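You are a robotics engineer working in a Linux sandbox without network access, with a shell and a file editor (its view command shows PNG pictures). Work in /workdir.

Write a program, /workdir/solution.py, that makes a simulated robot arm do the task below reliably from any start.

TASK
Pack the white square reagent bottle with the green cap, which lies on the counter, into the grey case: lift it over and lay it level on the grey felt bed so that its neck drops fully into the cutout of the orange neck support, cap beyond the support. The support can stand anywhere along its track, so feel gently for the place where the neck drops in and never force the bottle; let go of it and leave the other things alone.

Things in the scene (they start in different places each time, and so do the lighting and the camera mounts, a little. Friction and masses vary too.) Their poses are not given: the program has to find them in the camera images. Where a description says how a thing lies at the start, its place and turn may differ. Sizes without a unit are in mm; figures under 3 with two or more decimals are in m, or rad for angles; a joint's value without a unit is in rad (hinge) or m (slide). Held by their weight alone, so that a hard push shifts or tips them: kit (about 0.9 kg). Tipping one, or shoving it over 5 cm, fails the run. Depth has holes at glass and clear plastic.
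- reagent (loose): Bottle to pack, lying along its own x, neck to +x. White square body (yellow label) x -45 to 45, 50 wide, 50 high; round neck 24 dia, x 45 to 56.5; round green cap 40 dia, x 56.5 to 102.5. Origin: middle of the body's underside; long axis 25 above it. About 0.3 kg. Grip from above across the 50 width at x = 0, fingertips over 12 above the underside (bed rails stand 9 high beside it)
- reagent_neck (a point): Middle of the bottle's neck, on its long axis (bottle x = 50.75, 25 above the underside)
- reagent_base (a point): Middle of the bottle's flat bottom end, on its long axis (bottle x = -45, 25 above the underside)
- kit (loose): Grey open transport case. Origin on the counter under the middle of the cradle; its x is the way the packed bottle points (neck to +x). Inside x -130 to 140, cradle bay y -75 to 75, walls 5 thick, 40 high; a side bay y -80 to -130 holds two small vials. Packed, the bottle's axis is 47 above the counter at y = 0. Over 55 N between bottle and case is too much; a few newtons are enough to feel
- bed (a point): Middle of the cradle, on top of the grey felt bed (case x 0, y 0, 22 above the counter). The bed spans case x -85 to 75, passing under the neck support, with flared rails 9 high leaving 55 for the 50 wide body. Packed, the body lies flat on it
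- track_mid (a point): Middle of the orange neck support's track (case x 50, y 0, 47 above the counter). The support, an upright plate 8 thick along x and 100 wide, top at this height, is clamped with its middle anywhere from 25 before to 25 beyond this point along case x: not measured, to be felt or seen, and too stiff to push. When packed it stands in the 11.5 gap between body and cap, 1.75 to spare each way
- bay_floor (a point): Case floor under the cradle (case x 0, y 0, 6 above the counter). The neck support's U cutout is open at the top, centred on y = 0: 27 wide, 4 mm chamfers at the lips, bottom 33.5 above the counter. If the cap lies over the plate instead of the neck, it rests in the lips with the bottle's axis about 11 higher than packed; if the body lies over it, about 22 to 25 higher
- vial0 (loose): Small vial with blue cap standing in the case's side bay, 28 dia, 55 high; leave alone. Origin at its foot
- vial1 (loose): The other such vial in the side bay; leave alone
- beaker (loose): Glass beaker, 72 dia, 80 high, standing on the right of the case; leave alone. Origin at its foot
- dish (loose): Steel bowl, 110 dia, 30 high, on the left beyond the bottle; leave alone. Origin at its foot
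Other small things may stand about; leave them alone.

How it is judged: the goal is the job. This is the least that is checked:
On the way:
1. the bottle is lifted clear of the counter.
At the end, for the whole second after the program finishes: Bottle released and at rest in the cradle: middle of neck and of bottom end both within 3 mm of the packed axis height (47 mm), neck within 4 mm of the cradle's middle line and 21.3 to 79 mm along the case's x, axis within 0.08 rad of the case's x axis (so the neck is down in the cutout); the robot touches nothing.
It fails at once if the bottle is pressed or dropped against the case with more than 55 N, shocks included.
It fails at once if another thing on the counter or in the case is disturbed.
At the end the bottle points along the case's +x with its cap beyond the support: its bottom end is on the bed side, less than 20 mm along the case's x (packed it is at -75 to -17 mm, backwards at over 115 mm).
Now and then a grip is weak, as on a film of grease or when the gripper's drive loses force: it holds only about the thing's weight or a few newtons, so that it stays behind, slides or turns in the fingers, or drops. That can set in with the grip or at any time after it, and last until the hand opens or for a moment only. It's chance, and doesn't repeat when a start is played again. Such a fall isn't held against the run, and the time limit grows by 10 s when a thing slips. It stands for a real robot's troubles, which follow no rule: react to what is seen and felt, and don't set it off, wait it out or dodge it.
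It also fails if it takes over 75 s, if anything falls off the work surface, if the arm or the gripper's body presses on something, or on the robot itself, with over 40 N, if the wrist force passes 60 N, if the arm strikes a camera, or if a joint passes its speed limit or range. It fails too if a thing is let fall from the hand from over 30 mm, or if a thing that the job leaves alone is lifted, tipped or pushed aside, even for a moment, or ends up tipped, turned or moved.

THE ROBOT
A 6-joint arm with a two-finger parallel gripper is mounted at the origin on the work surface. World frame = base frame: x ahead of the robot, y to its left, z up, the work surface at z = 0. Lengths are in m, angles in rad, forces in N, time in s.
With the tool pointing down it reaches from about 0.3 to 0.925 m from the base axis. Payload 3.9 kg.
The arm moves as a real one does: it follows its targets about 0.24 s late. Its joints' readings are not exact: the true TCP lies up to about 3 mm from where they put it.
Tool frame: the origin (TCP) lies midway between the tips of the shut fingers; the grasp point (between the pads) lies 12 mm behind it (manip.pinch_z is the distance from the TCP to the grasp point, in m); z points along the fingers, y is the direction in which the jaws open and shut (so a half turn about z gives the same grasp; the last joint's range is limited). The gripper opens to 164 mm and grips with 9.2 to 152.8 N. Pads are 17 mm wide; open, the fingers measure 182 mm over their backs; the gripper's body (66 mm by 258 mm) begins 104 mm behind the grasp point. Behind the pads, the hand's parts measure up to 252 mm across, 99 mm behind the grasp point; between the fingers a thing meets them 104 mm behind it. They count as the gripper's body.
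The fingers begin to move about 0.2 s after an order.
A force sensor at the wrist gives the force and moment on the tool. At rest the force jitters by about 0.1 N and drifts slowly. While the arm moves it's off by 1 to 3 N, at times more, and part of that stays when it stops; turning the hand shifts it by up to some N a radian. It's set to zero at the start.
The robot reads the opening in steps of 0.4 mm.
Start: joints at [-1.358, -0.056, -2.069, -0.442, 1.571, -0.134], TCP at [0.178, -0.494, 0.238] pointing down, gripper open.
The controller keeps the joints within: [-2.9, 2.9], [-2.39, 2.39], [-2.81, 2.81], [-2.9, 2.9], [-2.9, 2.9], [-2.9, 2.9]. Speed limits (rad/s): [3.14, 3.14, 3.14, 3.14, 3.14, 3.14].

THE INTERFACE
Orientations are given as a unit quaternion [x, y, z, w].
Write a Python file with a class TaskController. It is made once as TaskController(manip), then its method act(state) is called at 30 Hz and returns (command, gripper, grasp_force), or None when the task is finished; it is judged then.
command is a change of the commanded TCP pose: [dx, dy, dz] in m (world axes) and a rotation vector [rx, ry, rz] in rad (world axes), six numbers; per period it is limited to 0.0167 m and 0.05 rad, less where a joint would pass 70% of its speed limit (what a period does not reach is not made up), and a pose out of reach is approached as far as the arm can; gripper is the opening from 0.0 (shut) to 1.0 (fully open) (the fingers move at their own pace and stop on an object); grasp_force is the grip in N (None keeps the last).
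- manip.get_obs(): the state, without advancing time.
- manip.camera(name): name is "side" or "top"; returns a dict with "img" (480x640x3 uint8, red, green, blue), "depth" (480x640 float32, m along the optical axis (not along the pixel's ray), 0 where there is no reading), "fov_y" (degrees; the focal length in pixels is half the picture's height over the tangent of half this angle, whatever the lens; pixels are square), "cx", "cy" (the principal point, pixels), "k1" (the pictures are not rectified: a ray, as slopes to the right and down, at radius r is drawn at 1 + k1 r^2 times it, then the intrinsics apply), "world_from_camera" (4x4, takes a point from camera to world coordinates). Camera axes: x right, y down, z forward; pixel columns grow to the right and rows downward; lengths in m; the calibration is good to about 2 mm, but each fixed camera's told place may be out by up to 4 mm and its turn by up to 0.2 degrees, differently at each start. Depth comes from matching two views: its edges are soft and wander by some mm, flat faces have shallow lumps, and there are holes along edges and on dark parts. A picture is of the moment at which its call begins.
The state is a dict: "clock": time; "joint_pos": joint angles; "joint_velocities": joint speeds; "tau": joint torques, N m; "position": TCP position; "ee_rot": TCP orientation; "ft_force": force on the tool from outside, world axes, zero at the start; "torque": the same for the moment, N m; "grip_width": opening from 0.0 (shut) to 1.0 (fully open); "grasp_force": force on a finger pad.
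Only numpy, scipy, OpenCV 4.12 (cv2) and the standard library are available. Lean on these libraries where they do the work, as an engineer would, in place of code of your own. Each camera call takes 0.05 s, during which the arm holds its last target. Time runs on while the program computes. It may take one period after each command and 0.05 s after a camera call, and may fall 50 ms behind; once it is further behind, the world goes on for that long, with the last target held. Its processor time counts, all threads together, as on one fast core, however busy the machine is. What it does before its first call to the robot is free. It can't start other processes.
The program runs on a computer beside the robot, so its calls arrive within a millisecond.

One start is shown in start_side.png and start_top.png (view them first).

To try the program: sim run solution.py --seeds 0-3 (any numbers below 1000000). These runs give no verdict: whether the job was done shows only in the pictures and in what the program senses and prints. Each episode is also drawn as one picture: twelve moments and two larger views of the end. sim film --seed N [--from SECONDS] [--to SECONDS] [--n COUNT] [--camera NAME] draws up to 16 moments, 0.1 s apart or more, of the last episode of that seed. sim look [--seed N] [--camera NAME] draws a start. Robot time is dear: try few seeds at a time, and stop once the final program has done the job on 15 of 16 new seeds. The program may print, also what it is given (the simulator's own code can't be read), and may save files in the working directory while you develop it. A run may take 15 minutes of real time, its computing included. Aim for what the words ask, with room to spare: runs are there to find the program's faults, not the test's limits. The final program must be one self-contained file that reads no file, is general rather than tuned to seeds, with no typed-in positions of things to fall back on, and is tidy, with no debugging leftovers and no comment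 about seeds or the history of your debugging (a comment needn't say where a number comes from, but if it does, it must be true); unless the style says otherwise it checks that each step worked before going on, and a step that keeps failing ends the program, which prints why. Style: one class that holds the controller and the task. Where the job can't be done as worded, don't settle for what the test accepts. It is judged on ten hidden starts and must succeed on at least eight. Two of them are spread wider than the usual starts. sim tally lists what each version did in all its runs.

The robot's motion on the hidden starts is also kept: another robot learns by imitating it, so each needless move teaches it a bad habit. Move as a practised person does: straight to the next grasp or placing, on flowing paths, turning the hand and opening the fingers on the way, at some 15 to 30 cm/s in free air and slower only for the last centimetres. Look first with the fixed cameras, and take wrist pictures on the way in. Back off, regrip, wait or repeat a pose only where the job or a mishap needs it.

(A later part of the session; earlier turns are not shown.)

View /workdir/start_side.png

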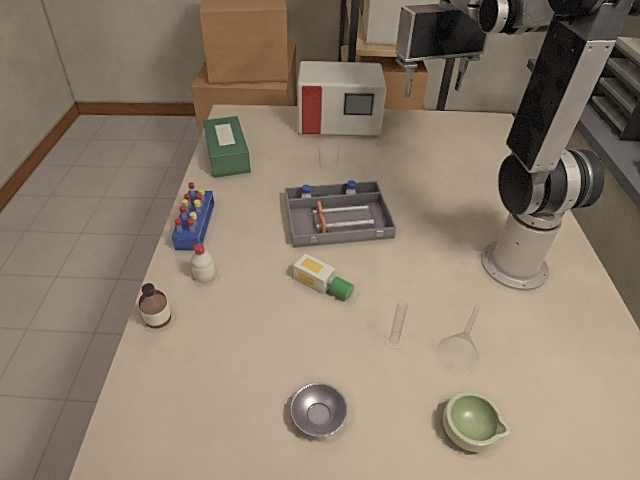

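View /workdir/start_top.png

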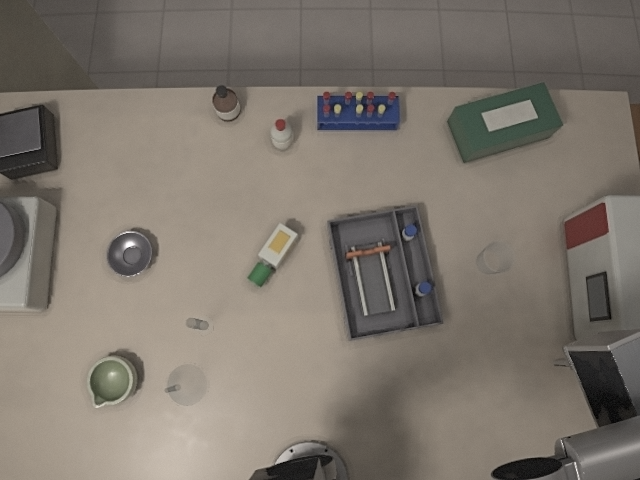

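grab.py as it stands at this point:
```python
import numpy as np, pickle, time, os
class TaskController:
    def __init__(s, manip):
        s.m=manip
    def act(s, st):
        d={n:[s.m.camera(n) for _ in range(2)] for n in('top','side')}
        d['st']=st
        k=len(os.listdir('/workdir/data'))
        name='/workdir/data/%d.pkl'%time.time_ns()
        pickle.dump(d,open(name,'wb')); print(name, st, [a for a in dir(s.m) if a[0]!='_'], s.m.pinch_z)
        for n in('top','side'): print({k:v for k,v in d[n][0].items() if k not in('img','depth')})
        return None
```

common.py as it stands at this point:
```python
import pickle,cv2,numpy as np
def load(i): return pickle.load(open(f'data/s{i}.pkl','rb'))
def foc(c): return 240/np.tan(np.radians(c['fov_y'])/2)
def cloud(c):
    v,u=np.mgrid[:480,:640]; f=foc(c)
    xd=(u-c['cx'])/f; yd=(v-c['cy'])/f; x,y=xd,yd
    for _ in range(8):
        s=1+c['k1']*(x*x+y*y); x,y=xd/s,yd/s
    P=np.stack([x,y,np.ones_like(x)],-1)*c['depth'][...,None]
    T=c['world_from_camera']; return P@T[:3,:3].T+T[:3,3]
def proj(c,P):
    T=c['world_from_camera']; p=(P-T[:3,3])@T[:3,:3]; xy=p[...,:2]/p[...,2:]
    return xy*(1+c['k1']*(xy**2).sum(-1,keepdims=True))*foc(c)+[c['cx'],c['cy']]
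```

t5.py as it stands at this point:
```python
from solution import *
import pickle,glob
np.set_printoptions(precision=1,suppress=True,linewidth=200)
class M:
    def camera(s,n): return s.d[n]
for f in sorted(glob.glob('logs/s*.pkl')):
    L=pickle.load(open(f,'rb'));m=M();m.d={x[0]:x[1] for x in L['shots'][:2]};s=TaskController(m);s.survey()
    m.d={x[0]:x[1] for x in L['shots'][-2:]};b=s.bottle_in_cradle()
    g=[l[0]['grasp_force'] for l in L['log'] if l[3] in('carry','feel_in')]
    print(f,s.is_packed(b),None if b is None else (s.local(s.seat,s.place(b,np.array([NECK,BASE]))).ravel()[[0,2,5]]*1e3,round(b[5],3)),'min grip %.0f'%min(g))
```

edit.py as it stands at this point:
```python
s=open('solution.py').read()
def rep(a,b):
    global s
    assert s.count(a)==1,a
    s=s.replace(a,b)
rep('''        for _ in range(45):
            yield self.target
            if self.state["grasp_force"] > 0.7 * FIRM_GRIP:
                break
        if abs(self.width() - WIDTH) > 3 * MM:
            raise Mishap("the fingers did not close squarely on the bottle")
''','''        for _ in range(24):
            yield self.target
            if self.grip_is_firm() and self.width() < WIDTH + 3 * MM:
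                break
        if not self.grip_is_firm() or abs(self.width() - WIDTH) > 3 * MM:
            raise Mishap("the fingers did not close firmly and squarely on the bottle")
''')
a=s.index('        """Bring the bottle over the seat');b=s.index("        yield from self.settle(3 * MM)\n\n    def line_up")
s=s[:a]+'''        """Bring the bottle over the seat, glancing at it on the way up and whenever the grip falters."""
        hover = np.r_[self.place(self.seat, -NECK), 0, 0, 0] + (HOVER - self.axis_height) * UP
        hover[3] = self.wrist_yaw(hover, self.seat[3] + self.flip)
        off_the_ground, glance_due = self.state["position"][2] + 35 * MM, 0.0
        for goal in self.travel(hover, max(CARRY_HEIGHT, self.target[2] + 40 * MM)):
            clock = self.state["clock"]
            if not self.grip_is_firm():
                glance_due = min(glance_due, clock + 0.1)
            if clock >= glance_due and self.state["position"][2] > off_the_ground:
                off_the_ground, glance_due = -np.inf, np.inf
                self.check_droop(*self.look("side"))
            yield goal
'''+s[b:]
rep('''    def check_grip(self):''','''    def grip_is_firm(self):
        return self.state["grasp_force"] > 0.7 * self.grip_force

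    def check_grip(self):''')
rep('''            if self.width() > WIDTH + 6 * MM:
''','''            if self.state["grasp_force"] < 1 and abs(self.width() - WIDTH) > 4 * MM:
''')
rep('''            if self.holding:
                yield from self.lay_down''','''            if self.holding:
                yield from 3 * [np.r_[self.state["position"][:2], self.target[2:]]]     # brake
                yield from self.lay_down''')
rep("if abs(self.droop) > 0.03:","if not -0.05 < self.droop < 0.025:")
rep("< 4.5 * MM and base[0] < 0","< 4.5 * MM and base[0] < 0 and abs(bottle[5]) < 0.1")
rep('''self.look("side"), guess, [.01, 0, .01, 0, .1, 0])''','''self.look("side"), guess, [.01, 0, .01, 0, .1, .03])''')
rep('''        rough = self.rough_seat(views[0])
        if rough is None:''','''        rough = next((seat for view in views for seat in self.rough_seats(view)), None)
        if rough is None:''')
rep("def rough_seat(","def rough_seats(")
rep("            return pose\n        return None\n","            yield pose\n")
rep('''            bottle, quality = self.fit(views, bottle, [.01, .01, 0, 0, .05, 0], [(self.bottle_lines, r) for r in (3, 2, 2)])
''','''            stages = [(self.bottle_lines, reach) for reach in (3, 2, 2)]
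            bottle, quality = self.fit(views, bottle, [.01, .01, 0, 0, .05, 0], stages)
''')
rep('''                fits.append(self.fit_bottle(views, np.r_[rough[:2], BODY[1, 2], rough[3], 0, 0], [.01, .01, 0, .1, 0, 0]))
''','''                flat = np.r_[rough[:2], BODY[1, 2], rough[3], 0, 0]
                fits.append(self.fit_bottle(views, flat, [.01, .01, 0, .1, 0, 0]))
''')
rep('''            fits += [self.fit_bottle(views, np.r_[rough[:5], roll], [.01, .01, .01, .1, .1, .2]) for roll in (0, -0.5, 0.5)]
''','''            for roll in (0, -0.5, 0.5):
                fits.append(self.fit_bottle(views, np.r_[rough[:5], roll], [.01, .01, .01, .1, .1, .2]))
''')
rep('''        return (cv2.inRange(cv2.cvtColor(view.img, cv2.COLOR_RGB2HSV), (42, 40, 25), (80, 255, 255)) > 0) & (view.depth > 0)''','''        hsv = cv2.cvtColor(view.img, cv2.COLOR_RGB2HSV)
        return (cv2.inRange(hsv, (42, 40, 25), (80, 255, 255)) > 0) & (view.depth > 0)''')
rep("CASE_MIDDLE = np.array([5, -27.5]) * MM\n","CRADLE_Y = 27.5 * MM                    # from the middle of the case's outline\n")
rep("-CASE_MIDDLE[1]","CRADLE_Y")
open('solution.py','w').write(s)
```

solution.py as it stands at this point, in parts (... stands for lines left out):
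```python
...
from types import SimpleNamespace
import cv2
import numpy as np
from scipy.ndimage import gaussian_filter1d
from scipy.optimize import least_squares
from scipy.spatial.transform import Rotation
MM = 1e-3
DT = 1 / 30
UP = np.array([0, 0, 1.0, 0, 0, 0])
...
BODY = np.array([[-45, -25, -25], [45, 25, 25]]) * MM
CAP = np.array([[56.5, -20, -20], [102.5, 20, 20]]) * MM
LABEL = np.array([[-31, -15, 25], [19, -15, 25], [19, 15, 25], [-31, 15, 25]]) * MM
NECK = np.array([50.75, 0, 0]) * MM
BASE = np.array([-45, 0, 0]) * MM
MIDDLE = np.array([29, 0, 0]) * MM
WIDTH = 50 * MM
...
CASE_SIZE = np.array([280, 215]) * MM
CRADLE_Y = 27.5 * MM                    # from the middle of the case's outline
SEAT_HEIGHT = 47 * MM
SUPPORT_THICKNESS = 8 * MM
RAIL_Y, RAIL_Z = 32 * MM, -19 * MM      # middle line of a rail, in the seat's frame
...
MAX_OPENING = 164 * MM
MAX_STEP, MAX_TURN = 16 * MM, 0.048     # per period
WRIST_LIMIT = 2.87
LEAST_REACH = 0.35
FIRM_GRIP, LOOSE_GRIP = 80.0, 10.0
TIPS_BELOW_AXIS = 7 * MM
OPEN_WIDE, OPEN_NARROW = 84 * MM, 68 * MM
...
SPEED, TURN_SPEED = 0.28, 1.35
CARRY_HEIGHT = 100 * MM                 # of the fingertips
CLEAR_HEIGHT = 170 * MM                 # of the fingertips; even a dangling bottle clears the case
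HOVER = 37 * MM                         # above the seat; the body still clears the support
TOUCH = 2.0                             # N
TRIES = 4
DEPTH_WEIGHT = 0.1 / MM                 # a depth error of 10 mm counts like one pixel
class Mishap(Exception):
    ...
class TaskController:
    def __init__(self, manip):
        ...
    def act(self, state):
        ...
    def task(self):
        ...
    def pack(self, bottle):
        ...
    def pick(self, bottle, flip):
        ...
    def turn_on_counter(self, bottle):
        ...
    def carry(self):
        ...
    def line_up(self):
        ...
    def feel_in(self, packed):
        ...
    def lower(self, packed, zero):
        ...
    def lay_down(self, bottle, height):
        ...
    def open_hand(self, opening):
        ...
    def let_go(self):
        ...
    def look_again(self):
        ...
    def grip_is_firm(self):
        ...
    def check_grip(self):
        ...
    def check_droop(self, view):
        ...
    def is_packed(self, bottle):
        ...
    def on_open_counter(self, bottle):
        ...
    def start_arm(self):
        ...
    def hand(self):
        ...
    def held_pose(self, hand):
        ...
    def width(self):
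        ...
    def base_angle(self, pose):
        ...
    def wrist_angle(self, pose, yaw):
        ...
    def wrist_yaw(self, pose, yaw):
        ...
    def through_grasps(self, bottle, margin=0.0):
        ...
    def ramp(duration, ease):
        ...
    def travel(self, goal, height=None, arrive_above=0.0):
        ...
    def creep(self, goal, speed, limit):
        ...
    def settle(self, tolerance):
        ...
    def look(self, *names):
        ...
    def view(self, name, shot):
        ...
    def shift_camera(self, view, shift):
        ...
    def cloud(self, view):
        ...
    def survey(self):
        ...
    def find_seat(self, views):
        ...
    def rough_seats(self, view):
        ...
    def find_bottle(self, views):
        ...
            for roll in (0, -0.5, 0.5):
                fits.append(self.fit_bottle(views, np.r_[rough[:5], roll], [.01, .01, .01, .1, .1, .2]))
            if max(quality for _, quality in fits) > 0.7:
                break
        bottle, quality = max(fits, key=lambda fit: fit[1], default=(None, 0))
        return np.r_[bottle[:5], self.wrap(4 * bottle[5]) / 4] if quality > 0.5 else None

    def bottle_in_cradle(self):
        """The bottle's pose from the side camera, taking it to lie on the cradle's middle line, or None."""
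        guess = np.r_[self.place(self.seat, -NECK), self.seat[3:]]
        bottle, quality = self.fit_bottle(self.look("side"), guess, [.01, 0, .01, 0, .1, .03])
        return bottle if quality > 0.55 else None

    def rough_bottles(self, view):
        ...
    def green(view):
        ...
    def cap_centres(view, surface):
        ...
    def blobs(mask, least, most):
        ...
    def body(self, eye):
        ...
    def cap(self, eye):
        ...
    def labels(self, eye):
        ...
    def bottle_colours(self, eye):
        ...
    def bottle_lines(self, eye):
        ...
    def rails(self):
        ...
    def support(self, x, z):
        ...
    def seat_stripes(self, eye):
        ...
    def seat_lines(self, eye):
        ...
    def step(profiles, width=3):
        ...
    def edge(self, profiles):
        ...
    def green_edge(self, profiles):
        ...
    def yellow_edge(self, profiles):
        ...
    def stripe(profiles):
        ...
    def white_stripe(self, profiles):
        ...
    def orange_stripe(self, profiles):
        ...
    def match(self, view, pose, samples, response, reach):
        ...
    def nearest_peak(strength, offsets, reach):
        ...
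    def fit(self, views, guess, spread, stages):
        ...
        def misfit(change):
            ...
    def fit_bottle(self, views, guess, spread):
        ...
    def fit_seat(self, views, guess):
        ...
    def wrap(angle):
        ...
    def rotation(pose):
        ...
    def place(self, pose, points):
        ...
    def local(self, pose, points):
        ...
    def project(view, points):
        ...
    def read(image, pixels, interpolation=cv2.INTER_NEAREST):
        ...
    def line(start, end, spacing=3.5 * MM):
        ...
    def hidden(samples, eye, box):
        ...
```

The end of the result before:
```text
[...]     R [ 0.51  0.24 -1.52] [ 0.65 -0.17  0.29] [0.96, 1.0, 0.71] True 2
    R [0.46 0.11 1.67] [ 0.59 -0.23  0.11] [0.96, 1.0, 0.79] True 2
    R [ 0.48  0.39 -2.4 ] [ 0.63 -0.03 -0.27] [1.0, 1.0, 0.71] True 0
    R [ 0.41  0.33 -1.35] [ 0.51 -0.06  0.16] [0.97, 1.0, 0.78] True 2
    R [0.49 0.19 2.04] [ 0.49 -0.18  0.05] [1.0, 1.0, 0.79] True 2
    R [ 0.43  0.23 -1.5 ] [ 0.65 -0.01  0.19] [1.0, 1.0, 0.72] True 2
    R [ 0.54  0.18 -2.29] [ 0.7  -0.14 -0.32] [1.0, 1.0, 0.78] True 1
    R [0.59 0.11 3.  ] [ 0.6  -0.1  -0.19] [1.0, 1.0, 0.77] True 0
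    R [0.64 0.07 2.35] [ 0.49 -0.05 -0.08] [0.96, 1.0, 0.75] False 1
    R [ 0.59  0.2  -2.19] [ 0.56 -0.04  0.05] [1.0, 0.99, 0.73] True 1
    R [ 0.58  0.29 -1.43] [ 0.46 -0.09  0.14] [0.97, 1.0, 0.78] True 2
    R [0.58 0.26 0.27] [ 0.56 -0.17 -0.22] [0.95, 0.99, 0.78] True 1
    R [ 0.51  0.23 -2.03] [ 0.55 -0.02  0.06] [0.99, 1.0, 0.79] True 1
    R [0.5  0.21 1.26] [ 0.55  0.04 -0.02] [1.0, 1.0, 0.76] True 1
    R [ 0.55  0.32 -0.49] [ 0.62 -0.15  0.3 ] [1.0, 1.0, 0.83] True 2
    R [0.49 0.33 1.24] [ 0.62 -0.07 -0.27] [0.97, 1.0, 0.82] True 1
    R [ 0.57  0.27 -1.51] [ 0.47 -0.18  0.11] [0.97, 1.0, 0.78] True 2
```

```bash
cd /workdir; for i in 214 222 227; do sim run grab.py --seeds $i >/dev/null; mv data/1???????????*.pkl data/s$i.pkl; done
cat > t6.py <<'E'
from common import load
from solution import *
import pickle
np.set_printoptions(precision=1,suppress=True,linewidth=200)
class M:
    def camera(s,n): return s.d[n]
def draw(s,v,b):
    c=s.project(v,s.place(b,MIDDLE))[:2];im=cv2.warpAffine(v.img[:,:,::-1],np.c_[np.eye(2)*5,240-5*c],(480,480),flags=cv2.INTER_CUBIC)
    for q in s.project(v,s.place(b,s.bottle_lines(s.local(b,v.eye))[0][0][:,:3])): cv2.circle(im,tuple(((q[:2]-c)*5+240.5).astype(int)),1,(0,0,255),-1)
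    return im
o=[]
for i in(214,222,227):
    d=load(i);m=M();m.d={n:d[n][0] for n in('top','side')};s=TaskController(m);b=s.survey();vs=s.look('top','side')
    f=np.r_[b[:2],.025,b[3],0,0];f2,q=s.fit_bottle(vs,f,[.01,.01,0,.1,0,0]);print(b*1e3,f2*1e3,q,[(x[0]*1e3,x[1]) for x in[s.fit_bottle([v],f,[.01,.01,0,.1,0,0]) for v in vs]])
    o+=[draw(s,v,f2) for v in vs]
for i in(8,25):
    L=pickle.load(open(f'logs/s{i}.pkl','rb'));m=M();m.d={x[0]:x[1] for x in L['shots'][:2]};s=TaskController(m);s.survey()
    m.d={x[0]:x[1] for x in L['shots'][-2:]};o.append(draw(s,s.look('side')[0],s.bottle_in_cradle()))
cv2.imwrite('pics/z.png',np.vstack([np.hstack(o[:4]),np.hstack(o[4:])]))
E
python3 t6.py
```

View /workdir/pics/z.png

```text
[ 607.7  179.1   26.  2688.7   -5.   -29.3] [ 607.4  177.7   25.  2679.9    0.     0. ] 0.5890909090909091 [(array([ 608.3,  179.8,   25. , 2694.5,    0. ,    0. ]), np.float64(0.6796875)), (array([ 607.4,  177.2,   25. , 2679.8,    0. ,    0. ]), np.float64(0.5932203389830508))]
[ 533.7  325.7   20.4 2878.9   11.7  -13.4] [ 533.5  327.5   25.  2891.5    0.     0. ] 0.5527638190954773 [(array([ 532.6,  323.8,   25. , 2878. ,    0. ,    0. ]), np.float64(0.6421404682274248)), (array([ 533.3,  328.5,   25. , 2872.9,    0. ,    0. ]), np.float64(0.8093645484949833))]
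[  515.8   256.3    22.1 -2907.2    -0.7   -13.3] [  516.    257.2    25.  -2894.6     0.      0. ] 0.5905797101449275 [(array([  516.7,   255.3,    25. , -2909.3,     0. ,     0. ]), np.float64(0.73828125)), (array([  515.2,   257.9,    25. , -2916.2,     0. ,     0. ]), np.float64(0.7880794701986755))]
```

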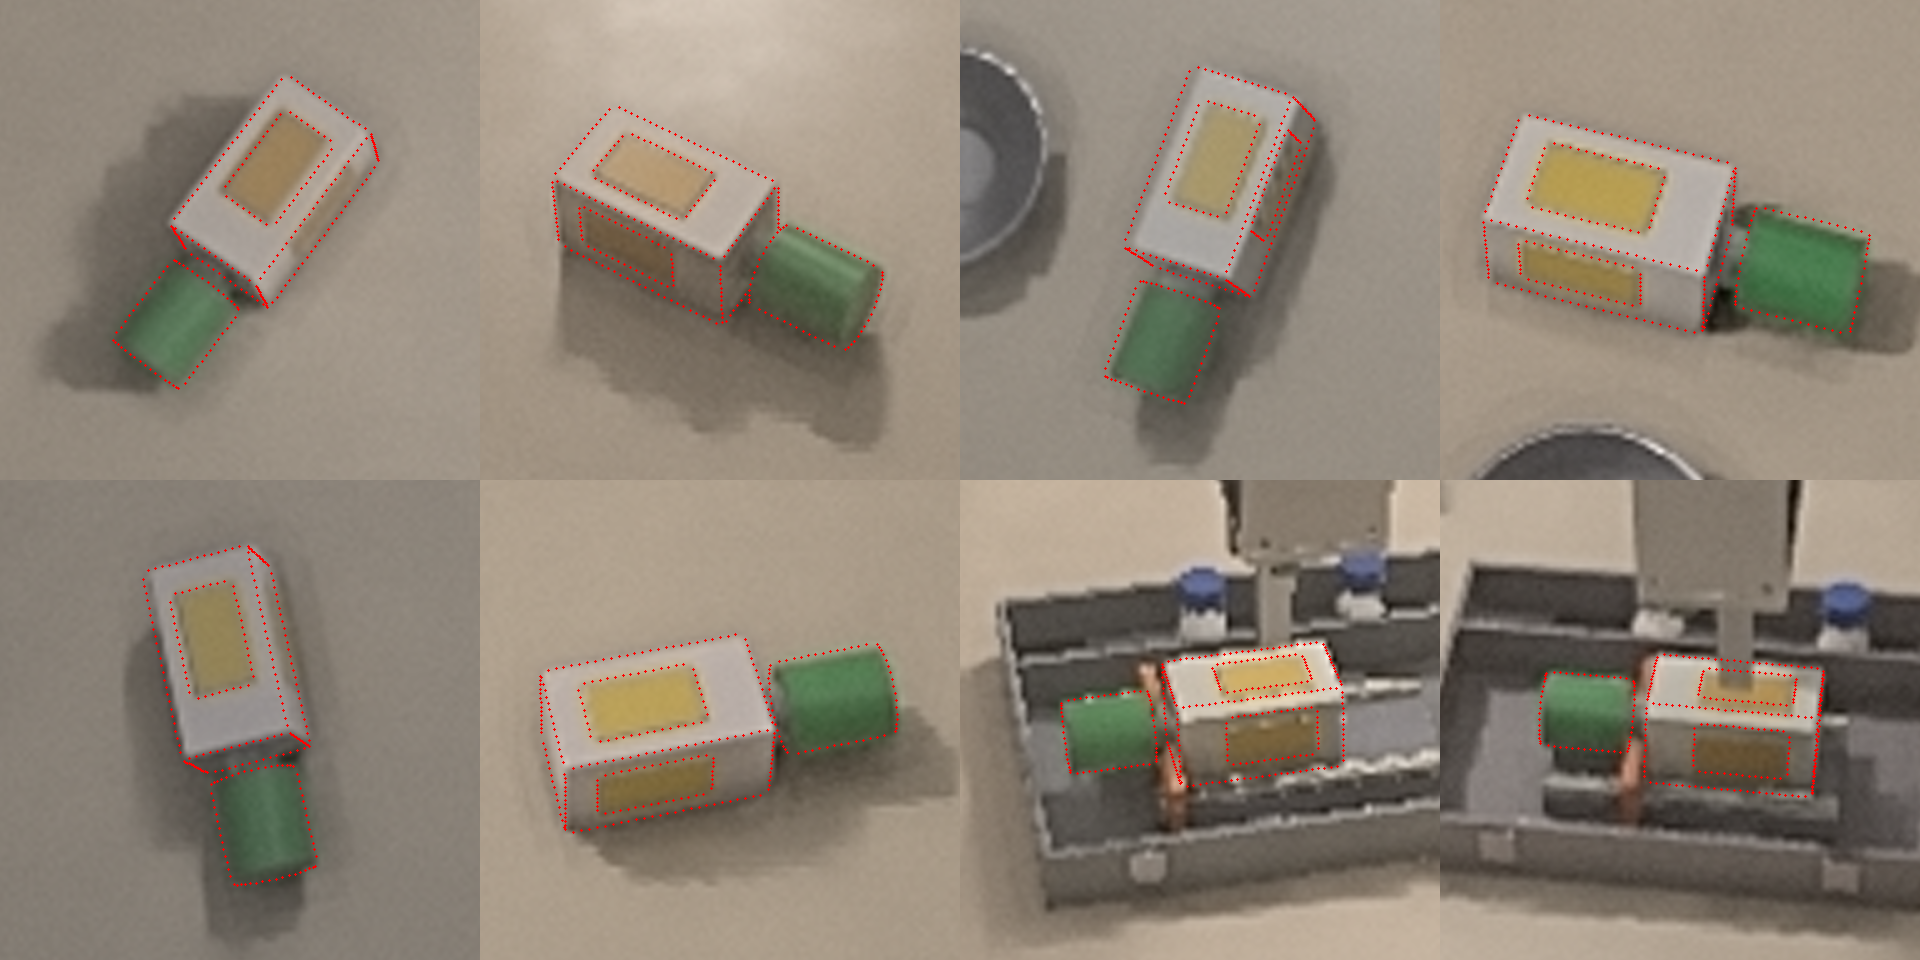

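```bash
cd /workdir; cat > edit.py <<'E'
s=open('solution.py').read()
def rep(a,b):
    global s
    assert s.count(a)==1,a
    s=s.replace(a,b)
rep("[.01, 0, .01, 0, .1, .03]","[.01, 0, .01, 0, .1, 0]")
a=s.index("        fits = []\n");b=s.index("    def bottle_in_cradle(")
s=s[:a]+'''        fits = []
        for rough, spread in self.bottle_guesses([rough for _, rough in candidates]):
            fits.append(self.fit_bottle(views, rough, spread))
            if fits[-1][1] > (0.72 if spread[5] else 0.62):
                break
        bottle, quality = max(fits, key=lambda fit: fit[1], default=(None, 0))
        if quality < 0.5:
            return None
        bottle[5] = self.wrap(4 * bottle[5]) / 4
        if bottle[2] < BODY[1, 2] + 6 * MM and np.abs(bottle[4:]).max() < 0.06:
            bottle[2], bottle[4:] = BODY[1, 2], 0               # flat on the counter
        return bottle

    @staticmethod
    def bottle_guesses(roughs):
        """(pose, spread) to start fits from: first lying level, then askew."""
        for rough in roughs:
            if rough[2] < BODY[1, 2] + 10 * MM and abs(rough[4]) < 0.15:
                yield np.r_[rough[:2], BODY[1, 2], rough[3], 0, 0], [.01, .01, .005, .1, 0, 0]
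        for rough in roughs[:4]:
            for roll in (0, -0.5, 0.5):
                yield np.r_[rough[:5], roll], [.01, .01, .01, .1, .1, .2]

'''+s[b:]
open('solution.py','w').write(s)
E
python3 edit.py; python3 t5.py | grep -c True; python3 t5.py | grep False
cat > t7.py <<'E'
from common import load
from solution import *
np.set_printoptions(precision=1,suppress=True,linewidth=200)
class M:
    def camera(s,n): return s.d[n]
class T(TaskController):
    def fit(s,*a):
        r=super().fit(*a); s.q.append(round(float(r[1]),2)); return r
for i in [*range(16),214,222,227]:
    d=load(i);m=M();m.d={n:d[n][0] for n in('top','side')};s=T(m);s.q=[];b=s.survey();print(i,b*1e3,s.q,s.on_open_counter(b))
E
python3 t7.py; sed -n 135,420p solution.py
```

```text
33
0 [ 525.9  308.    25.  -902.2    0.     0. ] [1.0, 1.0, 0.76] True
1 [556.  257.1  25.  512.1   0.    0. ] [0.99, 1.0, 0.77] True
2 [537.5 282.6  25.  894.2   0.    0. ] [0.95, 0.99, 0.9] True
3 [635.6 136.8  25.  993.9   0.    0. ] [0.99, 1.0, 0.85] True
4 [  582.2   185.2    25.  -3007.9     0.      0. ] [1.0, 0.99, 0.73] True
5 [  506.3   246.2    25.  -1330.5     0.      0. ] [0.97, 1.0, 0.76] True
6 [540.7 268.5  25.  320.2   0.    0. ] [1.0, 0.88, 0.82] True
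7 [ 552.3  153.4   25.  -957.2    0.     0. ] [0.97, 1.0, 0.83] True
8 [ 451.2  117.    25.  -560.3    0.     0. ] [0.96, 0.97, 0.8] True
9 [  579.2   137.     25.  -2234.9     0.      0. ] [0.99, 1.0, 0.76] True
10 [  478.3   193.1    25.  -1928.1     0.      0. ] [1.0, 1.0, 0.8] True
11 [ 423.   348.    25.  -711.3    0.     0. ] [0.96, 0.96, 0.7] True
12 [  642.    130.7    25.  -2564.4     0.      0. ] [0.96, 1.0, 0.79] True
13 [617.6 186.5  25.  736.3   0.    0. ] [0.94, 1.0, 0.85] True
14 [  469.9   333.     25.  -2119.8     0.      0. ] [0.95, 1.0, 0.87] True
15 [  543.6   200.2    25.  -2760.1     0.      0. ] [0.96, 1.0, 0.81] True
214 [ 607.7  179.1   25.  2688.7    0.     0. ] [0.93, 1.0, 0.61, 0.62, 0.63, 0.64, 0.6, 0.63, 0.61, 0.41] True
222 [ 533.5  325.5   25.  2876.8    0.     0. ] [1.0, 1.0, 0.73] True
227 [  515.9   256.1    25.  -2906.9     0.      0. ] [0.99, 1.0, 0.7] True
            if (yield from self.creep(grasp, 20 * MM, 6.0)) and self.target[2] > grasp[2] + 18 * MM:
                raise Mishap("something is in the way of the fingers")
        self.opening = 0.0
        for _ in range(24):
            yield self.target
            if self.grip_is_firm() and self.width() < WIDTH + 3 * MM:
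                break
        if not self.grip_is_firm() or abs(self.width() - WIDTH) > 3 * MM:
            raise Mishap("the fingers did not close firmly and squarely on the bottle")
        self.holding, self.flip, self.droop = True, flip, 0.0
        self.axis_height = self.local(self.hand(), bottle[:3])[2]

    def turn_on_counter(self, bottle):
        """The last joint cannot span the turn to the seat in one grasp: lay the bottle down at a better heading."""
        for turn in sorted(np.arange(-0.6, 0.61, 0.05), key=abs):
            turned = self.spot + [0, 0, 0, turn, 0, 0]
            turned[:3] += self.place(self.spot, MIDDLE) - self.place(turned, MIDDLE)
            if self.through_grasps(turned, margin=0.06):
                break
        flip = min((0.0, np.pi), key=lambda flip: abs(self.wrist_angle(bottle, bottle[3] + flip)))
        yield from self.pick(bottle, flip)
        in_place = np.linalg.norm(bottle[:4] - self.spot[:4]) < 0.02
        yield from self.lay_down(turned, self.target[2] + 15 * MM if in_place else CARRY_HEIGHT)
        turned[3] = self.target[3] - flip
        if not self.through_grasps(turned):
            raise Mishap("the bottle's heading is still out of the wrist's reach")
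        return turned

    def carry(self):
        """Bring the bottle over the seat, glancing at it on the way up and whenever the grip falters."""
        hover = np.r_[self.place(self.seat, -NECK), 0, 0, 0] + (HOVER - self.axis_height) * UP
        hover[3] = self.wrist_yaw(hover, self.seat[3] + self.flip)
        off_the_ground, glance_due = self.state["position"][2] + 35 * MM, 0.0
        for goal in self.travel(hover, max(CARRY_HEIGHT, self.target[2] + 40 * MM)):
            clock = self.state["clock"]
            if not self.grip_is_firm():
                glance_due = min(glance_due, clock + 0.1)
            if clock >= glance_due and self.state["position"][2] > off_the_ground:
                off_the_ground, glance_due = -np.inf, np.inf
                self.check_droop(*self.look("side"))
            yield goal
        yield from self.settle(3 * MM)

    def line_up(self):
        """Measure the bottle in the fingers and return the hand pose at which it is packed.

        The hand hides it from the top camera. One view hardly tells higher from farther, so the
        height comes from the arm, unless the bottle has plainly slid in the fingers.
        """
        hand, views = self.hand(), self.look("side")
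        self.check_droop(views[0])
        held = self.held_pose(hand)
        start = held + [0, 0, 0, 0, self.droop * (self.droop > 0.15), 0]
        bottle, quality = self.fit_bottle(views, start, [.01, .01, .01, 0, .1, 0])
        if abs(bottle[2] - held[2]) < 6 * MM:
            bottle[2] = held[2]
            stages = [(self.bottle_lines, reach) for reach in (3, 2, 2)]
            bottle, quality = self.fit(views, bottle, [.01, .01, 0, 0, .05, 0], stages)
        self.droop = bottle[4]
        if quality < 0.5 or abs(self.droop) > 0.2 or np.linalg.norm(bottle[:3] - held[:3]) > 20 * MM:
            raise Mishap("the bottle has shifted in the fingers")
        packed = self.target.copy()
        if not -0.05 < self.droop < 0.025:
            packed[4] = -self.droop * np.cos(self.flip)
            yield from self.travel(packed + 0.05 * abs(self.droop) * UP)
        neck = self.local(np.r_[hand[:3], packed[3], 0, 0], self.place(bottle, NECK))
        packed[:3] += self.seat[:3] - self.place(packed, neck)
        return packed

    def feel_in(self, packed):
        """Lower the bottle until it meets the bed; each earlier touch tells which way to shift it."""
        axes = self.rotation(self.seat).as_matrix()
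        zero = self.state["ft_force"]
        aim = packed.copy()
        for _ in range(14):
            force = yield from self.lower(aim, zero)
            along, across, up = force @ axes
            height = self.state["position"][2] - packed[2]
            on_slope = abs(across) > 0.4 * abs(up)
            if height < 2.5 * MM or (height < 5.5 * MM and not on_slope):
                return
            if not on_slope and self.is_packed(self.bottle_in_cradle()):
                return                                          # it has slid down into place
            shift = np.array([0, np.sign(across) * on_slope * 2 * MM, 0])
            if abs(along) > max(abs(up), abs(across)):          # the support rubs on body or cap
                shift[0] = np.sign(along) * 1.5 * MM
            elif height > 18 * MM:                              # the body lies on the support
                shift[0] = -2.5 * MM
            elif height > 9.5 * MM or not on_slope:             # the cap lies in its lips
                shift[0] = 2.5 * MM
            aim[:3] += axes @ shift
            yield from self.travel(np.r_[aim[:2], self.target[2] + 1.5 * MM, aim[3:]])
            yield from (self.target for _ in range(4))          # the last touch fades as the arm catches up
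        raise Mishap("the neck did not drop into the cutout")

    def lower(self, packed, zero):
        """Sink towards the packed pose, slowest at the end, and return the force of the first touch."""
        while self.state["position"][2] > packed[2] - 8 * MM:
            step = packed - self.target
            step[:2] /= max(1, np.linalg.norm(step[:2]) / (30 * MM * DT))
            step[2] = -(16 if step[2] < -2 * MM else 5) * MM * DT
            yield self.target + step
            self.check_grip()
            if np.linalg.norm(self.state["ft_force"] - zero) > TOUCH:
                forces = [self.state["ft_force"] - zero]
                rest = self.target + (self.state["position"][2] - self.target[2]) * UP
                for _ in range(3):
                    yield rest
                    forces.append(self.state["ft_force"] - zero)
                if np.linalg.norm(np.mean(forces, axis=0)) > 0.7 * TOUCH:
                    return np.mean(forces, axis=0)
        self.holding = False
        raise Mishap("no bed was felt under the bottle")

    def lay_down(self, bottle, height):
        """Lay the held bottle on the counter; if it droops, set its cap down and swing the body level."""
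        flat = np.r_[bottle[:2], BODY[1, 2] - self.axis_height, self.wrist_yaw(bottle, bottle[3] + self.flip), 0, 0]
        heading = np.array([np.cos(flat[3] - self.flip), np.sin(flat[3] - self.flip), 0, 0, 0, 0])
        arc = [flat + CAP[1, 0] * ((1 - np.cos(angle)) * heading + np.sin(angle) * UP)
               for angle in np.linspace(np.clip(self.droop, 0, 1.5), 0, 6)]
        shifted = height > CARRY_HEIGHT
        yield from self.travel(arc[0] + (30 if shifted else 5) * MM * UP, height)
        yield from self.settle(3 * MM)
        if shifted:
            self.grip_force = LOOSE_GRIP
            for goal in arc[:-1]:
                if (yield from self.creep(goal, 50 * MM, 12.0)):
                    break
        yield from self.creep(flat - 4 * MM * UP, 12 * MM, 3.0)
        yield from self.open_hand(OPEN_WIDE)

    def open_hand(self, opening):
        self.holding, self.opening = False, opening
        for _ in range(30):
            yield self.target
            if self.state["grasp_force"] < 1 and abs(self.width() - WIDTH) > 4 * MM:
                return
        raise Mishap("the fingers did not open")

    def let_go(self):
        """After a mishap: put the bottle back if it is still held, and raise the open hand."""
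        if self.spot is None:
            return
        try:
            if self.holding:
                yield from 3 * [np.r_[self.state["position"][:2], self.target[2:]]]     # brake
                yield from self.lay_down(self.spot, CLEAR_HEIGHT)
            else:
                yield from self.open_hand(max(self.opening, OPEN_NARROW))
        except Mishap as mishap:
            print(f"While letting go: {mishap}.")
            self.holding, self.opening = False, OPEN_NARROW
        yield from self.travel(np.r_[self.target[:2], max(self.target[2], CLEAR_HEIGHT), self.target[3], 0, 0])
        yield from self.settle(15 * MM)

    def look_again(self):
        """Find the bottle after a mishap; unless it lies in plain view, move the arm out of the picture."""
        bottle = self.find_bottle(self.look("top", "side"))
        if bottle is None or not self.on_open_counter(bottle):
            aside = self.start + 0.25 * (self.target - self.start)
            aside[3] = self.wrist_yaw(aside, self.target[3] - self.base_angle(self.target) + self.base_angle(aside))
            yield from self.travel(aside, aside[2])
            yield from self.settle(20 * MM)
            views = self.look("top", "side")
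            bottle = self.find_bottle(views)
            seat, quality = self.fit_seat(views, self.seat)
            if quality > 0.5:
                self.seat = seat
        if bottle is None:
            raise Mishap("the bottle is not seen lying anywhere")
        return bottle

    # ------------------------------------------------------------------ checks

    def grip_is_firm(self):
        return self.state["grasp_force"] > 0.7 * self.grip_force

    def check_grip(self):
        if self.holding and self.width() < WIDTH - 5 * MM:
            self.holding = False
            raise Mishap("the bottle slipped out of the fingers")

    def check_droop(self, view):
        """Tell from the cap, if it shows, how far the bottle has turned in the fingers."""
        held = self.held_pose(self.hand())
        cap = self.local(held, self.cap_centres(view, self.cloud(view)[self.green(view)]))
        cap = cap[(abs(cap[:, 1]) < 30 * MM) & (np.linalg.norm(cap, axis=1) < 150 * MM)]
        if len(cap) > 30:
            ahead, _, above = np.median(cap, axis=0)
            self.droop = np.arctan2(-above, ahead)
            if self.droop > 0.3:
                raise Mishap("the bottle has turned in the fingers")

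    def is_packed(self, bottle):
        if bottle is None:
            return False
        neck, base = self.local(self.seat, self.place(bottle, np.array([NECK, BASE])))
        return np.abs([*neck, *base[1:]]).max() < 4.5 * MM and base[0] < 0 and abs(bottle[5]) < 0.1

    def on_open_counter(self, bottle):
        """Whether the bottle lies flat on the counter with room for the fingers beside the case."""
        x, y, _ = self.local(self.seat, bottle[:3])
        beside_case = x < -270 * MM or x > 180 * MM or y < -195 * MM or y > 140 * MM
        return beside_case and not bottle[4:].any()

    # ------------------------------------------------------------------ the arm

    def start_arm(self):
        """Take the hand's pose as the first target, and the arm plane's offset from the base axis."""
        x, y, _ = self.state["position"]
        base = self.state["joint_pos"][0]
        self.arm_offset = y * np.cos(base) - x * np.sin(base)
        self.target = self.start = self.hand()

    def hand(self):
        """The hand's measured pose, its yaw unwrapped as the last joint has it."""
        pointing_down = Rotation.from_quat(self.state["ee_rot"]) * Rotation.from_euler("x", np.pi)
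        yaw, pitch, roll = pointing_down.as_euler("ZYX")
        joints = self.state["joint_pos"]
        near = joints[0] - joints[5]
        return np.r_[self.state["position"], near + self.wrap(yaw - near), pitch, roll]

    def held_pose(self, hand):
        """Where the bottle would be if it lay level in the fingers as it was gripped."""
        return np.r_[hand[:3], hand[3] - self.flip, 0, 0] + self.axis_height * UP

    def width(self):
        return self.state["grip_width"] * MAX_OPENING

    def base_angle(self, pose):
        """The first joint's angle with the hand at a pose."""
        return np.arctan2(pose[1], pose[0]) - np.arcsin(self.arm_offset / np.hypot(*pose[:2]))

    def wrist_angle(self, pose, yaw):
        """The last joint's angle with the hand at a place and yaw."""
        return self.wrap(self.base_angle(pose) - yaw)

    def wrist_yaw(self, pose, yaw):
        """The yaw nearest to the wanted one that the last joint can give at a place."""
        return self.base_angle(pose) - np.clip(self.wrist_angle(pose, yaw), -WRIST_LIMIT, WRIST_LIMIT)

    def through_grasps(self, bottle, margin=0.0):
        """(turning needed, flip) of each grasp that the last joint can take from the bottle to the seat."""
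        grasps = []
        for flip in (0.0, np.pi):
            at_bottle = self.wrist_angle(bottle, bottle[3] + flip)
            at_seat = self.wrist_angle(self.place(self.seat, -NECK), self.seat[3] + flip)
            if abs(at_bottle) < WRIST_LIMIT - margin and abs(at_seat) < WRIST_LIMIT - 0.02:
                # Turning on the long way in takes no extra time, so it counts for less.
                grasps.append((0.5 * abs(at_bottle - self.state["joint_pos"][5]) + abs(at_seat - at_bottle), flip))
        return grasps

    @staticmethod
    def ramp(duration, ease):
        """Progress from 0 to 1 per period: steady speed with soft ends, each `ease` seconds long."""
        t = (np.arange(np.ceil((duration + ease) / DT)) + 0.5) * DT
        speed = np.sin(np.pi / 2 * np.clip(np.minimum(t, t[-1] + DT / 2 - t) / ease, 0, 1)) ** 2
        return np.cumsum(speed) / speed.sum()

    def travel(self, goal, height=None, arrive_above=0.0):
        """Move straight to the goal or, given a height, rise to it, cross over and come down in one flow.

        The crossing ends `arrive_above` over the goal, so that the last stretch is straight down.
        """
        start = self.target
        across = goal - start
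        if height is None:
            duration = max(np.linalg.norm(across[:3]) / 0.2, np.abs(across[3:]).max() / 0.6, 0.15)
            legs = [(0, across, self.ramp(duration, min(duration, 0.35)))]
        else:
            across[2] = 0
            rise, drop = height - start[2], height - goal[2]
            wrist_turn = across[3] - self.base_angle(goal) + self.base_angle(start)
            turn = max(np.linalg.norm(across[3:]), 0.8 * abs(wrist_turn))
            rising = self.ramp(max(rise / 0.2, 0.35), 0.35)
            crossing = self.ramp(max(np.linalg.norm(across[:2]) / SPEED, turn / TURN_SPEED, 0.4), 0.4)
            dropping = self.ramp(max(drop / 0.22, 0.4), 0.4)
            cross_at = np.searchsorted(rising * rise, max(rise - 45 * MM, 0.4 * rise))
            overlap = np.searchsorted(dropping * drop, drop - (arrive_above or 0.25 * drop))
            drop_at = max(cross_at + len(crossing) - overlap, len(rising) * (rise > MM))
            path = start[:2] + crossing[:, None] * across[:2]
            nearest = path[np.linalg.norm(path, axis=1).argmin()]
            bow = np.r_[nearest * max(LEAST_REACH / np.linalg.norm(nearest) - 1, 0), 0, 0, 0, 0]
            legs = [(0, rise * UP, rising), (cross_at, across, crossing), (drop_at, -drop * UP, dropping),
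                    (cross_at, bow, 4 * crossing * (1 - crossing))]
        for k in range(max(first + len(progress) for first, _, progress in legs)):
```

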